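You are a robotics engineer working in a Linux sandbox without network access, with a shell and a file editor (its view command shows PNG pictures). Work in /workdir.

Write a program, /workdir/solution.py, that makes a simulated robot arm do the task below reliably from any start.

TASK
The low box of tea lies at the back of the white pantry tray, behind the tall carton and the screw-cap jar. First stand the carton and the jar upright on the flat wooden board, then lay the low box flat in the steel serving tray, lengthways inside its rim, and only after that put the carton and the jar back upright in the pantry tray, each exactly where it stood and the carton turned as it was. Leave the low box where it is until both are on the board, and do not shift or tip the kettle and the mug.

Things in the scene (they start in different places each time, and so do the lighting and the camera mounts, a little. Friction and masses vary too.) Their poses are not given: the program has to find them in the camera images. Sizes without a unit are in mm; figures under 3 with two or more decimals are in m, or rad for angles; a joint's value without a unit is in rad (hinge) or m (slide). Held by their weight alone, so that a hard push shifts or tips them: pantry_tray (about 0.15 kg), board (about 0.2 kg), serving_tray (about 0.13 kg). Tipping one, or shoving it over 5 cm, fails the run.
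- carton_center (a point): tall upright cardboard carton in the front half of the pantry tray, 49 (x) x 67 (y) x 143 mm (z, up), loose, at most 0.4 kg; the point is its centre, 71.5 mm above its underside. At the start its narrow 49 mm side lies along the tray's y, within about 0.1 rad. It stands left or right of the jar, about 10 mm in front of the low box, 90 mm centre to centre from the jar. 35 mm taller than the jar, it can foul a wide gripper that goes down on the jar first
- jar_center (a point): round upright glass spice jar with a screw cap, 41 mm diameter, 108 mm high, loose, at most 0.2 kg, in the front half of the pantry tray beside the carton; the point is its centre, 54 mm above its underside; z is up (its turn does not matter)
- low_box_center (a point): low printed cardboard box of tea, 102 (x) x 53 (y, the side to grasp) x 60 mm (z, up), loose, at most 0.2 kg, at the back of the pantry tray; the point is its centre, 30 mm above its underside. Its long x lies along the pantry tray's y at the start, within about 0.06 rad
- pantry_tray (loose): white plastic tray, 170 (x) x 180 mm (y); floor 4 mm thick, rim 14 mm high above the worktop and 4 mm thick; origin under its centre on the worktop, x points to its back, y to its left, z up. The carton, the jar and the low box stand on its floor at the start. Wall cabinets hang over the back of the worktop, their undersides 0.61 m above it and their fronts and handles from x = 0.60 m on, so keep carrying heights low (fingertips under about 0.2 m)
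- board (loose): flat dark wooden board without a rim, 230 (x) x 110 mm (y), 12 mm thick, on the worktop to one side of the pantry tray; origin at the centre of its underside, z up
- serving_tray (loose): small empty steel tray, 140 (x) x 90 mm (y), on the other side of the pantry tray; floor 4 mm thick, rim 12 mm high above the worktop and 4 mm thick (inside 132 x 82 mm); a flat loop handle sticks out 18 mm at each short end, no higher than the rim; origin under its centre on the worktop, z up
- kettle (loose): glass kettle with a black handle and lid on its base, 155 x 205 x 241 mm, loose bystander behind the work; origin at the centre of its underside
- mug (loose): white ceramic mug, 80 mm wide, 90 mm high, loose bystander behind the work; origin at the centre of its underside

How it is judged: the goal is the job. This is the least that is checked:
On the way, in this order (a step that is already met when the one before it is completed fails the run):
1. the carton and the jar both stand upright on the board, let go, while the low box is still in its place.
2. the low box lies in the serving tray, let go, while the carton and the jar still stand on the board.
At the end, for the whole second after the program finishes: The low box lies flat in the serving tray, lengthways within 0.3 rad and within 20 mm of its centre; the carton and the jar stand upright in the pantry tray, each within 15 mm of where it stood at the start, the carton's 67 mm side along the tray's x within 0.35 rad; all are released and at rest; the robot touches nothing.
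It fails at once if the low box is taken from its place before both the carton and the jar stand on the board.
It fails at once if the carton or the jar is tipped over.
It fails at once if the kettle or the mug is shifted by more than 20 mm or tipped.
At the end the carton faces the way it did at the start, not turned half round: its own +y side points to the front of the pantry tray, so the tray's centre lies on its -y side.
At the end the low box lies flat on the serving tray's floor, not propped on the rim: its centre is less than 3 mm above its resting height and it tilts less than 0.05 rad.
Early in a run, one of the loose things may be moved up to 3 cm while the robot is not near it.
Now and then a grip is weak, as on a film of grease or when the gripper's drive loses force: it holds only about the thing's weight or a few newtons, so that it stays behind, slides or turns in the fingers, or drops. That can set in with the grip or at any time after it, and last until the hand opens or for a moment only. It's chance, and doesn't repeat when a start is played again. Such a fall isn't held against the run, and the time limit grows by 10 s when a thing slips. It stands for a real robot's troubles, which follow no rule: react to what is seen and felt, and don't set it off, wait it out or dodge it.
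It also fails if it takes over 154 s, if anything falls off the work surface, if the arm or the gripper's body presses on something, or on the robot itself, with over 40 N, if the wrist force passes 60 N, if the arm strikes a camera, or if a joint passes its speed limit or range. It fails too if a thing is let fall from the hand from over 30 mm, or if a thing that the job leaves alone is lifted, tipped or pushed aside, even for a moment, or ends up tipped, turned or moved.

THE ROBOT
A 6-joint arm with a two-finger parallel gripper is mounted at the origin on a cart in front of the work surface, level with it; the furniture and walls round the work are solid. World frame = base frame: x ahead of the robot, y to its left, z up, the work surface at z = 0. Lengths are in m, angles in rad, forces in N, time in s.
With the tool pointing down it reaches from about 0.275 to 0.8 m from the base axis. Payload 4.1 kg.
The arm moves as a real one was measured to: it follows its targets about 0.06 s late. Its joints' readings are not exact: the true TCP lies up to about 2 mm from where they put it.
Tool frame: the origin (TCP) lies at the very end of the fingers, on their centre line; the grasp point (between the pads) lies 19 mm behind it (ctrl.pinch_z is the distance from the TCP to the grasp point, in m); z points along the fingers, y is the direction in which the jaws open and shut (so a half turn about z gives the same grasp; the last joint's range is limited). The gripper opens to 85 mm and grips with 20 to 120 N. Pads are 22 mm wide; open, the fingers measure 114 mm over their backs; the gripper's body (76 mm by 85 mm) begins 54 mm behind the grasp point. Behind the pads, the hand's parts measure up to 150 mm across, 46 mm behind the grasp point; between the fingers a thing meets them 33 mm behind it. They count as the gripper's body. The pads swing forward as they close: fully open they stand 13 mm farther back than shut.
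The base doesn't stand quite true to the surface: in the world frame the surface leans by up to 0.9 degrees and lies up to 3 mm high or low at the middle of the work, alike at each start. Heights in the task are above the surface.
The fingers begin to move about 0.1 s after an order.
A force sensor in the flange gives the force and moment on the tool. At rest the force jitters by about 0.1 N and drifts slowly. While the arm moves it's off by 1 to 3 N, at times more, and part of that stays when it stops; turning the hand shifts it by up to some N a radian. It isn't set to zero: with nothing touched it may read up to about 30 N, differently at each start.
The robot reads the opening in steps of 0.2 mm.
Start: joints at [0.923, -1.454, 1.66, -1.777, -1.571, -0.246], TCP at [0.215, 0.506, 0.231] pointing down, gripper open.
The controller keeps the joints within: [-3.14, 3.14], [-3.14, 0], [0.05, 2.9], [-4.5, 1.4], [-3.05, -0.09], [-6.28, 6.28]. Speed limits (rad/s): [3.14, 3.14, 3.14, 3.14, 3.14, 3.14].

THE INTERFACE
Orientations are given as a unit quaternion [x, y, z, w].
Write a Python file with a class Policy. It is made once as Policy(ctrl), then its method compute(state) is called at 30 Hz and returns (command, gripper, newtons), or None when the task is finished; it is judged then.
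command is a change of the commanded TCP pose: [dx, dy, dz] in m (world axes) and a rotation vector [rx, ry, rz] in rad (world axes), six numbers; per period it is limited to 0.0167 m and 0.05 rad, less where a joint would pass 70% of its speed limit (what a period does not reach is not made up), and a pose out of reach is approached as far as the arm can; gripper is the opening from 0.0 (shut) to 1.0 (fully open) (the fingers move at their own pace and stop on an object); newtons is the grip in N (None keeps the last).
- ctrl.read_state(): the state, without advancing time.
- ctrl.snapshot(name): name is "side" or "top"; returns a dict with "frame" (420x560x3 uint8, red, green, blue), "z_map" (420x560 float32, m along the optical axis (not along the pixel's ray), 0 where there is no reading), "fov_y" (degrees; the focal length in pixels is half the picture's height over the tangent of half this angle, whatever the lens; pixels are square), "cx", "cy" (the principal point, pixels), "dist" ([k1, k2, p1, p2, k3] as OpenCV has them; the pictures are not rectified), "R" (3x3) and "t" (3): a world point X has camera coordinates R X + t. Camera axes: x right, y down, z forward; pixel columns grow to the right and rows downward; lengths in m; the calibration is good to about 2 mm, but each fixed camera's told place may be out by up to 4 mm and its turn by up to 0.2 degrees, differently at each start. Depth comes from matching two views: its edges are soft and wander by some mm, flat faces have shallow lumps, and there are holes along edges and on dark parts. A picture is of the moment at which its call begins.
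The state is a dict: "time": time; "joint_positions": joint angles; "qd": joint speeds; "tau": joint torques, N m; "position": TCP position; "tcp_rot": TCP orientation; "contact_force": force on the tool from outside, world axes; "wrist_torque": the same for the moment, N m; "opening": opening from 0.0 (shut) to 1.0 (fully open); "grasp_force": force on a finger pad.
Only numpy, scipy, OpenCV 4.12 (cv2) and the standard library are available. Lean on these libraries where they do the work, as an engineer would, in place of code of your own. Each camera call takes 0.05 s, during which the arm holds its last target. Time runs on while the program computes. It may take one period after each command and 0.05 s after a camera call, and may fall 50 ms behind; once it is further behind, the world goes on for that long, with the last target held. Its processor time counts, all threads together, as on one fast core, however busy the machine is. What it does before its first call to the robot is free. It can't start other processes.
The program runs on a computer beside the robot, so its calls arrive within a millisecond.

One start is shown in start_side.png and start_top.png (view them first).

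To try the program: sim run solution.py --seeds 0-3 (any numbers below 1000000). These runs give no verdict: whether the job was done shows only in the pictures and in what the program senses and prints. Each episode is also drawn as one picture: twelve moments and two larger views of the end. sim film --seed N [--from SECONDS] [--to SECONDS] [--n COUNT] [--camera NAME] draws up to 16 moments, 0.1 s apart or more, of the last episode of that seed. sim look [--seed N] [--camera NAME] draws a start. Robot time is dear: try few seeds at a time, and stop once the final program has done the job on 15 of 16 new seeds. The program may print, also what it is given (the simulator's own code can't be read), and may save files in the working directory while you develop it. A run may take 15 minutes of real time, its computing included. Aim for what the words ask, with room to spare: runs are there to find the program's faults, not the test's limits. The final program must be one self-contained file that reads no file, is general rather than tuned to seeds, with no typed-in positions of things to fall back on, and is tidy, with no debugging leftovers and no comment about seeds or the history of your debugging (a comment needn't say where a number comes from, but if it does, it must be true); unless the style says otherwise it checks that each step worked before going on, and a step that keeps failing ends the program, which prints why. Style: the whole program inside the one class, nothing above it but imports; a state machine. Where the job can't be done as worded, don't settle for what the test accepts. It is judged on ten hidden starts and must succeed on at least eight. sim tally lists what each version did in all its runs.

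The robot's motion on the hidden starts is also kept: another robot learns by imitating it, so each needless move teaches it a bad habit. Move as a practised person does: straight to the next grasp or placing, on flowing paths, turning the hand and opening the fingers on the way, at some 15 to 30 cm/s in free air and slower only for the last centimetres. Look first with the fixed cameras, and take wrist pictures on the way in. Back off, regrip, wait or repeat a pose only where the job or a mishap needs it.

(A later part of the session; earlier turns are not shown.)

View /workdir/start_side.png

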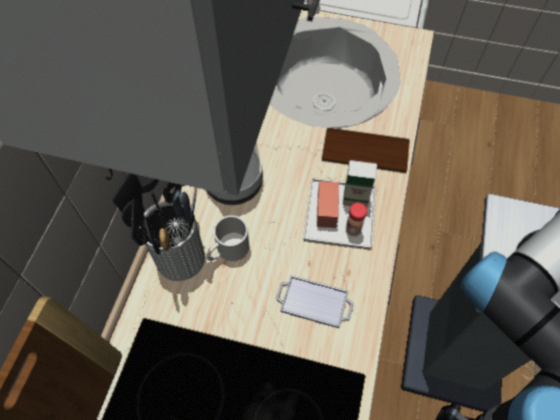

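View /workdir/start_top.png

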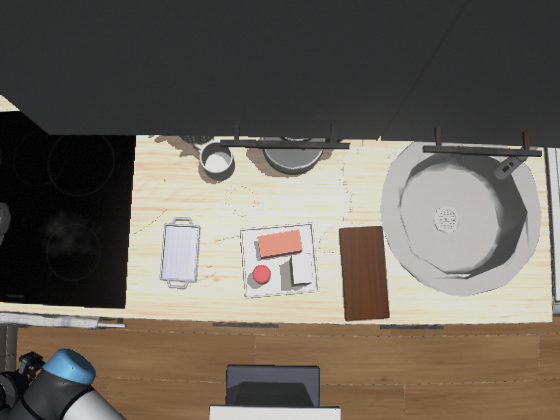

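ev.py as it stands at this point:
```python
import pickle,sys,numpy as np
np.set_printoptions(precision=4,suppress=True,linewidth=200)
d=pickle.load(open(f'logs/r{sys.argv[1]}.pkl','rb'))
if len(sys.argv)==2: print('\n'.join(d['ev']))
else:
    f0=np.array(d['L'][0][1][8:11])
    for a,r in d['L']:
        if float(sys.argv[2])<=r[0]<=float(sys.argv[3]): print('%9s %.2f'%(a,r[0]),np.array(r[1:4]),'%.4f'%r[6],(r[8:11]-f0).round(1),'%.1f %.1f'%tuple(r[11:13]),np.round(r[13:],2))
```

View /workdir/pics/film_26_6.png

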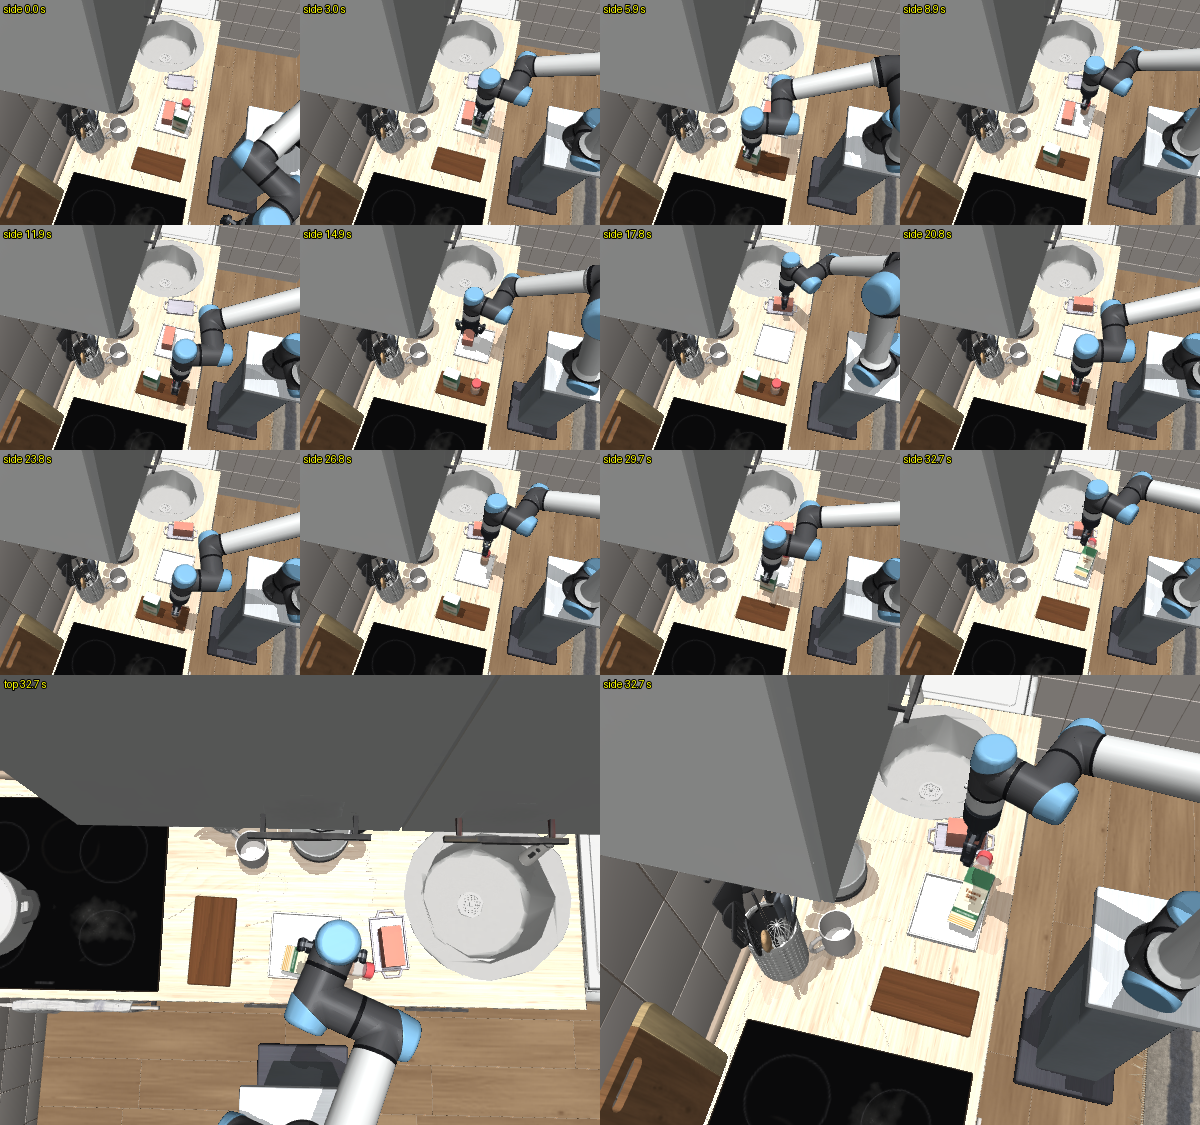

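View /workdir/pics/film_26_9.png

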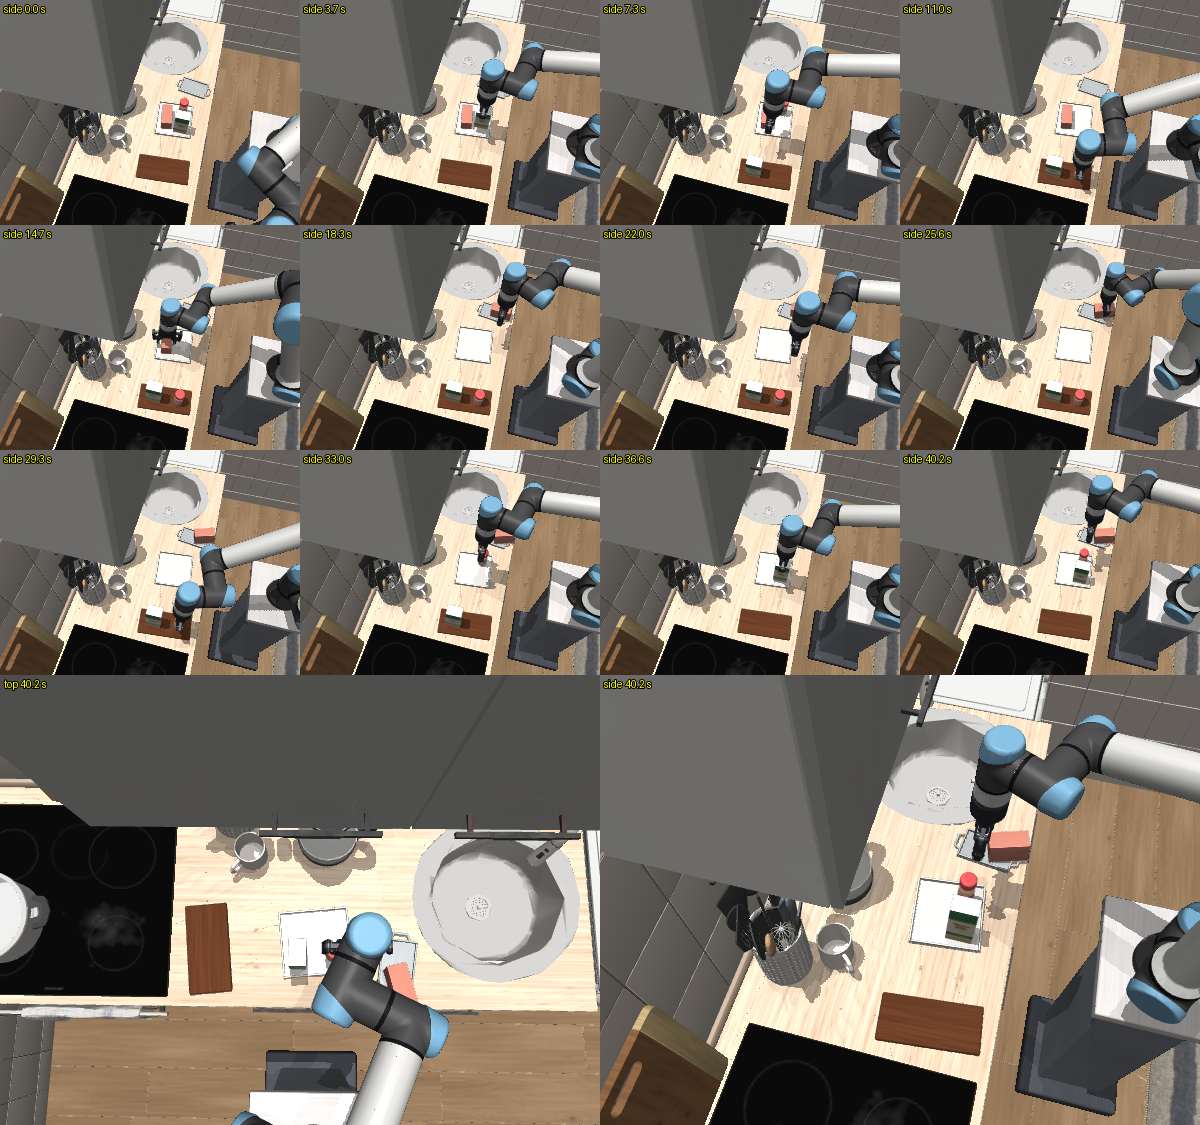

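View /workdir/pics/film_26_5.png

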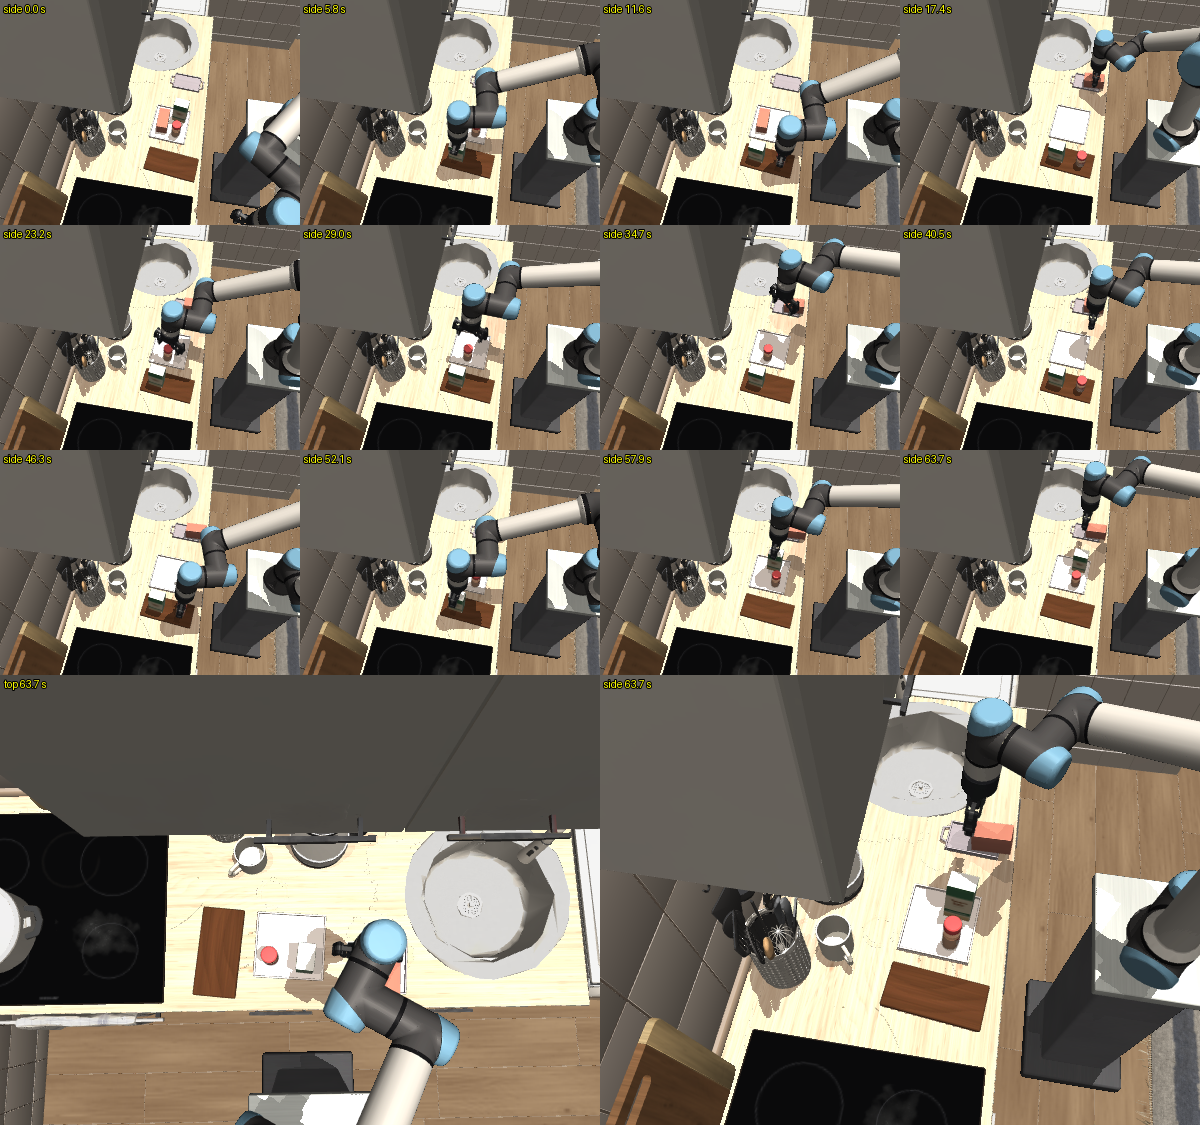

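```bash
cd /workdir; python3 - <<'E'
import pickle,os
for f,k in(('31484',6),('345987',5)):
    u=pickle._Unpickler(open(f'logs/{f}.pkl','rb'))
    try:u.load()
    except Exception as e: pass
    M=list(u.memo.values())
    ls=[v for v in M if isinstance(v,list) and len(v)>40]
    shots=[v for v in M if isinstance(v,tuple) and len(v)==3 and isinstance(v[2],dict)]
    pickle.dump(dict(L=ls[0],ev=ls[1],shots=shots),open(f'logs/r{k}.pkl','wb')); os.remove(f'logs/{f}.pkl')
E
python3 ev.py 6 | sed -n '25,70p'; python3 ev.py 6 28.3 31.4 |awk 'NR%2'| cut -c4-; python3 ev.py 5 | grep -E "jar|dz|pantry|carton"|cut -c1-130; sim film --seed 6 --from 29.5 --to 31.7 --n 12
```

```text
   14.09 see serving [ 0.5152 -0.211   0.115 ]
   14.09 see jar [0.4572 0.2458 1.5708]
14.49 _carry pos [ 0.5374 -0.0002  0.0244] tgt [ 0.5372 -0.0001  0.0242 -1.5558] w 51.1 gf 32.8
   15.66 see serving [ 0.5036 -0.217  -0.1   ]
17.27 _release pos [ 0.5033 -0.2165  0.0236] tgt [ 0.5034 -0.2165  0.0236  0.115 ] w 51.1 gf 33.2 dz 0.4
   17.31 see jar [0.4567 0.2458 3.1416]
17.51 _reach pos [ 0.5034 -0.2165  0.0236] tgt [ 0.5034 -0.2165  0.0236  0.115 ] w 68.6 gf 0.0
   18.88 see jar [0.4562 0.2453 1.5708]
20.16 _grip pos [0.4563 0.2462 0.0856] tgt [ 0.4565  0.2463  0.0842 -0.0331] w 84.9 gf 0.0
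   20.19 see pantry [ 0.5017  0.0053 -0.05  ]
   20.19 see box [ 0.5054 -0.215   0.1297]
20.19 _let_go pos [0.4563 0.2462 0.0845] tgt [ 0.4563  0.2462  0.0845 -0.0331] w 84.9 gf 0.0
20.32 _withdraw pos [0.4564 0.2463 0.0841] tgt [ 0.4563  0.2462  0.0845 -0.0331] w 77.3 gf 0.0
21.56 _check pos [0.4503 0.1178 0.195 ] tgt [ 0.4502  0.1164  0.195  -0.0331] w 84.9 gf 0.0
   21.59 see board [ 0.5128  0.2438 -0.05  ]
   21.59 see pantry [ 0.5018  0.0063 -0.05  ]
   21.59 see serving [ 0.5132 -0.212   0.115 ]
   21.59 see box [ 0.5054 -0.2146  0.13  ]
   21.59 see jar [0.4573 0.2458 3.1416]
   21.59 see carton [ 0.5651  0.2416 -0.1744]
21.59 _reach pos [0.4503 0.1168 0.195 ] tgt [ 0.4502  0.1164  0.195  -0.0331] w 84.9 gf 0.0
22.93 _grip pos [0.4581 0.2456 0.0856] tgt [ 0.4583  0.2457  0.0842 -0.0384] w 84.9 gf 0.0
   22.96 see pantry [ 0.5017  0.0053 -0.05  ]
23.43 _carry pos [0.4584 0.2457 0.0843] tgt [ 0.4583  0.2457  0.0842 -0.0384] w 40.2 gf 30.5
   24.59 see pantry [ 0.5008  0.0073 -0.035 ]
26.04 _release pos [ 0.4657 -0.037   0.0746] tgt [ 0.4657 -0.037   0.0746 -0.0384] w 40.2 gf 32.2 dz -0.3
   26.07 see carton [ 0.565   0.2415 -0.185 ]
26.27 _reach pos [ 0.4657 -0.037   0.0747] tgt [ 0.4657 -0.037   0.0746 -0.0384] w 58.0 gf 0.0
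28.27 _grip pos [0.5658 0.2414 0.1206] tgt [ 0.566   0.2414  0.1193 -0.185 ] w 84.9 gf 0.0
   28.31 see pantry NO
   28.31 see jar [ 0.4642 -0.0357  1.5708]
28.74 _carry pos [0.5661 0.2414 0.1194] tgt [ 0.566   0.2414  0.1193 -0.185 ] w 43.7 gf 31.1
   29.61 see pantry [ 0.5049  0.0302 -0.02  ]
30.59 _release pos [0.4754 0.0757 0.1203] tgt [ 0.4755  0.0757  0.1203 -0.18  ] w 43.7 gf 33.8 dz 9.8
30.82 _withdraw pos [0.4755 0.0757 0.1203] tgt [ 0.4755  0.0757  0.1203 -0.18  ] w 61.6 gf 0.1
31.96 _check pos [ 0.4755 -0.0528  0.195 ] tgt [ 0.4755 -0.0543  0.195  -0.18  ] w 84.9 gf 0.0
   31.99 see board [ 0.5128  0.2438 -0.035 ]
   31.99 see pantry [ 0.5015  0.0053 -0.05  ]
   31.99 see serving [ 0.5143 -0.2129  0.13  ]
   31.99 see box [ 0.5055 -0.2153  0.1107]
   31.99 see jar NO
   31.99 see carton NO
   32.17 see board [ 0.5128  0.2438 -0.035 ]
   32.17 see pantry [ 0.5015  0.0053 -0.05  ]
   32.17 see serving [ 0.5143 -0.2129  0.13  ]
   32.17 see box [ 0.5057 -0.2147  0.1268]
 _grip 28.31 [0.5658 0.2414 0.1195] 0.1193 [ 2.8 -3.8 -0.2] 84.9 0.0 [ 0.24  0.13 -0.35]
 _grip 28.48 [0.566  0.2414 0.1192] 0.1193 [ 2.5 -4.2  0.1] 72.8 0.0 [ 0.25  0.12 -0.33]
 _grip 28.54 [0.566  0.2414 0.1193] 0.1193 [ 2.  -4.2  0. ] 63.7 0.0 [ 0.24  0.12 -0.33]
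 _grip 28.61 [0.566  0.2414 0.1193] 0.1193 [ 2.1 -4.  -0.3] 53.8 0.0 [ 0.24  0.13 -0.32]
 _grip 28.68 [0.566  0.2414 0.1193] 0.1193 [-0.5 -6.3 12.7] 43.7 17.3 [ 0.51  0.51 -0.4 ]
 _grip 28.74 [0.5661 0.2414 0.1194] 0.1193 [ 2.4 -4.6  1.1] 43.7 31.1 [ 0.29 -0.02 -0.32]
_carry 28.81 [0.5661 0.2414 0.1195] 0.1212 [ 2.4 -4.3  0.1] 43.7 31.0 [ 0.35 -0.03 -0.33]
_carry 28.88 [0.5658 0.2413 0.1203] 0.1271 [ 1.6 -4.7 -4.6] 43.7 30.9 [ 0.24  0.13 -0.34]
_carry 28.94 [0.5656 0.2413 0.1246] 0.1369 [ 1.4 -3.3 -4.9] 43.7 30.9 [ 0.27  0.1  -0.35]
_carry 29.01 [0.5656 0.2413 0.1331] 0.1481 [ 1.6 -4.1 -4. ] 43.7 30.9 [ 0.25  0.12 -0.32]
_carry 29.07 [0.5658 0.2413 0.1443] 0.1555 [ 2.3 -2.9 -2.1] 43.7 30.9 [ 0.33  0.07 -0.33]
_carry 29.14 [0.5653 0.2398 0.1533] 0.1607 [ 2.9 -2.1 -2.4] 43.7 30.9 [ 0.58 -0.05 -0.33]
_carry 29.21 [0.562  0.2334 0.1591] 0.1645 [ 3.3 -2.1 -2.5] 43.7 30.9 [ 0.55 -0.01 -0.34]
_carry 29.27 [0.5565 0.2221 0.1632] 0.1668 [ 1.9 -3.5 -2.4] 43.7 30.9 [ 0.41  0.07 -0.34]
_carry 29.34 [0.5498 0.2083 0.166 ] 0.1681 [ 2.1 -3.1 -3.1] 43.7 30.9 [ 0.28  0.11 -0.34]
_carry 29.41 [0.5429 0.194  0.1676] 0.1689 [ 1.4 -3.9 -1.7] 43.7 30.9 [ 0.24  0.14 -0.34]
_carry 29.48 [0.5359 0.1797 0.1685] 0.1692 [ 2.2 -4.  -1.7] 43.7 30.9 [ 0.25  0.13 -0.33]
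_carry 29.54 [0.529  0.1654 0.169 ] 0.1693 [ 2.4 -3.6 -1.6] 43.7 30.9 [ 0.25  0.15 -0.34]
_carry 29.61 [0.522  0.1512 0.1691] 0.1692 [ 2.6 -4.3 -2.5] 43.7 30.9 [ 0.25  0.14 -0.33]
_carry 29.73 [0.5145 0.1357 0.1692] 0.1689 [ 3.2 -1.2 -2.7] 43.7 31.0 [ 0.68 -0.15 -0.33]
_carry 29.79 [0.5083 0.1241 0.1688] 0.1681 [ 2.  -5.  -2.6] 43.7 31.0 [ 0.12  0.12 -0.34]
_carry 29.86 [0.5016 0.1138 0.1681] 0.1667 [ 1.7 -4.7 -1.8] 43.7 31.0 [ 0.13  0.13 -0.34]
_carry 29.93 [0.4951 0.1053 0.167 ] 0.1644 [ 1.4 -3.3 -2.2] 43.7 31.0 [ 0.24  0.14 -0.37]
_carry 29.99 [0.4887 0.0972 0.165 ] 0.1606 [ 2.9 -3.4 -1.5] 43.7 31.0 [ 0.31  0.13 -0.33]
_carry 30.06 [0.4826 0.0885 0.1617] 0.1551 [ 1.3 -4.8 -2.2] 43.7 31.0 [ 0.18  0.21 -0.33]
_carry 30.12 [0.478  0.0807 0.1568] 0.1477 [ 0.8 -5.7 -1.8] 43.7 31.0 [-0.    0.31 -0.33]
_carry 30.19 [0.4758 0.0763 0.1501] 0.1400 [ 1.  -4.8 -2.4] 43.7 31.0 [ 0.01  0.22 -0.32]
_carry 30.26 [0.4754 0.0756 0.1422] 0.1339 [ 1.9 -4.5 -2.1] 43.7 31.0 [ 0.2   0.14 -0.3 ]
_carry 30.32 [0.4753 0.0757 0.1355] 0.1290 [ 2.1 -4.7 -2.3] 43.7 31.0 [ 0.25  0.12 -0.33]
_carry 30.39 [0.4752 0.0757 0.1302] 0.1252 [ 1.4 -4.2 -2. ] 43.7 31.0 [ 0.24  0.13 -0.34]
_carry 30.46 [0.4753 0.0758 0.126 ] 0.1221 [ 2.7 -3.3 -1.7] 43.7 31.0 [ 0.27  0.1  -0.34]
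_carry 30.52 [0.4753 0.0758 0.1228] 0.1197 [ 1.2 -4.6 -2.1] 43.7 31.0 [ 0.24  0.13 -0.37]
_carry 30.59 [0.4754 0.0757 0.1203] 0.1203 [-1.6 -5.5 23.5] 43.7 33.8 [ 0.14  1.26 -0.29]
elease 30.66 [0.476  0.0756 0.1205] 0.1203 [-1.  -5.   8.6] 43.7 32.2 [ 0.09  1.09 -0.31]
elease 30.73 [0.4756 0.0757 0.1205] 0.1203 [ 1.9 -3.7  0. ] 47.3 0.0 [ 0.24  0.17 -0.33]
elease 30.79 [0.4755 0.0757 0.1204] 0.1203 [ 2.1 -4.2  0.2] 56.8 0.1 [ 0.17  0.15 -0.32]
thdraw 30.86 [0.4755 0.0757 0.1203] 0.1208 [ 2.4 -4.4 -0. ] 66.4 0.1 [ 0.17  0.15 -0.32]
thdraw 30.93 [0.4754 0.0757 0.1206] 0.1248 [ 2.4 -4.9 -0.5] 75.6 0.2 [ 0.16  0.13 -0.31]
thdraw 30.99 [0.4752 0.0757 0.1232] 0.1327 [ 1.8 -4.4 -1.7] 83.9 0.3 [ 0.13  0.14 -0.34]
thdraw 31.06 [0.4752 0.0757 0.1299] 0.1447 [ 1.9 -4.8 -1.1] 84.9 0.2 [ 0.16  0.14 -0.33]
thdraw 31.12 [0.4752 0.0758 0.1406] 0.1603 [ 1.5 -4.6 -2.5] 84.9 0.0 [ 0.25  0.14 -0.35]
thdraw 31.19 [0.4753 0.0753 0.1551] 0.1739 [ 2.1 -3.1 -0.4] 84.9 0.0 [ 0.42  0.12 -0.33]
thdraw 31.26 [0.4756 0.0717 0.1699] 0.1842 [ 1.8 -2.  -0.2] 84.9 0.0 [ 0.46  0.11 -0.33]
thdraw 31.32 [0.4757 0.0631 0.1814] 0.1913 [ 1.8 -1.6  0.9] 84.9 0.0 [ 0.49  0.14 -0.33]
thdraw 31.39 [0.4757 0.0488 0.1896] 0.1945 [ 1.4 -2.4  0.2] 84.9 0.0 [ 0.45  0.13 -0.35]
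   0.00 see jar [0.4882 0.099  0.    ]
   0.00 see carton [ 0.4791  0.0085 -0.1394]
   0.00 see pantry [ 0.5155  0.0514 -0.08  ]
   1.55 see carton [ 0.4795  0.0095 -0.1474]
6.18 _release pos [0.557  0.2292 0.1195] tgt [ 0.5569  0.2293  0.1195 -0.1394] w 43.9 gf 31.8 dz -0.1
   6.22 see jar NO
   8.55 see carton [ 0.5558  0.2271 -0.15  ]
11.40 _release pos [0.4501 0.2436 0.0848] tgt [ 0.4499  0.2436  0.0848 -0.1364] w 40.2 gf 33.0 dz -0.1
   14.13 see jar [ 0.45    0.2409 -1.5708]
16.98 _release pos [ 0.428  -0.1978  0.0311] tgt [ 0.428  -0.1978  0.0311 -0.05  ] w 50.9 gf 35.1 dz 7.8
   17.02 see jar [ 0.45    0.2409 -1.5708]
   18.48 see jar [ 0.45    0.2404 -1.5708]
   19.80 see pantry [ 0.517   0.0524 -0.08  ]
   20.93 see pantry [ 0.5521  0.0508 -0.115 ]
22.68 _release pos [0.5269 0.1004 0.0758] tgt [0.5268 0.1005 0.0758 1.0851] w 40.2 gf 32.5 dz -0.1
   22.72 see carton [ 0.556   0.2275 -0.15  ]
   25.02 see pantry [ 0.5172  0.053  -0.095 ]
   25.02 see jar NO
   26.35 see pantry [ 0.5173  0.054  -0.075 ]
   26.35 see jar [ 0.5254  0.1017 -2.3562]
   26.35 see carton [ 0.5563  0.2268 -0.165 ]
   28.28 see pantry [ 0.5162  0.0531 -0.075 ]
   29.68 see pantry [ 0.5162  0.0531 -0.075 ]
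   29.68 see jar [ 0.5257  0.1011 -1.5708]
   29.68 see carton [ 0.5564  0.2272 -0.15  ]
   33.35 see pantry [ 0.5162  0.0531 -0.075 ]
   33.35 see jar [ 0.5252  0.1016 -3.1416]
   33.35 see carton [ 0.5562  0.2273 -0.15  ]
   34.42 see jar [ 0.5262  0.1006 -3.1416]
38.82 _release pos [0.4523 0.2426 0.0849] tgt [ 0.4521  0.2426  0.0849 -0.134 ] w 40.2 gf 32.0 dz -0.0
   41.67 see jar [ 0.4497  0.2411 -4.7124]
43.73 _release pos [ 0.4235 -0.1957  0.0244] tgt [ 0.4234 -0.1957  0.0244 -0.065 ] w 51.2 gf 32.5 dz 1.1
   43.77 see jar [ 0.4497  0.2406 -4.7124]
   45.23 see jar [ 0.4497  0.2406 -4.7124]
   46.55 see pantry [ 0.5172  0.053  -0.09  ]
   47.65 see pantry [ 0.5122  0.0542 -0.04  ]
49.37 _release pos [0.4917 0.1016 0.0763] tgt [0.4918 0.1016 0.0763 1.0842] w 40.2 gf 31.6 dz 0.3
   49.40 see carton [ 0.5555  0.2271 -0.1557]
   51.70 see pantry [ 0.5162  0.0531 -0.09  ]
   51.70 see jar NO
   53.03 see pantry [ 0.5163  0.0541 -0.09  ]
   53.03 see jar [ 0.4883  0.1011 -4.7124]
   53.03 see carton [ 0.5557  0.2276 -0.165 ]
   54.33 see pantry [ 0.5172  0.053  -0.09  ]
   55.87 see pantry [ 0.5428  0.0484 -0.14  ]
57.28 _release pos [0.5067 0.0084 0.1106] tgt [ 0.5068  0.0084  0.1106 -0.1494] w 43.7 gf 33.1 dz 0.2
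   58.75 see pantry [ 0.5169  0.0514 -0.07  ]
   58.75 see jar [ 0.4894  0.0999 -3.1416]
   58.75 see carton [ 0.5047  0.0091 -0.1476]
   60.05 see pantry [ 0.5161  0.0545 -0.07  ]
62.12 _release pos [0.4831 0.0116 0.1103] tgt [ 0.4829  0.0117  0.1103 -0.1294] w 43.7 gf 33.0 dz -0.1
   63.58 see pantry [ 0.5169  0.0514 -0.07  ]
   63.58 see jar [ 0.4894  0.1004 -3.1416]
   63.58 see carton [ 0.4807  0.011  -0.15  ]
picture: /workdir/pics/part_0_6.png
```

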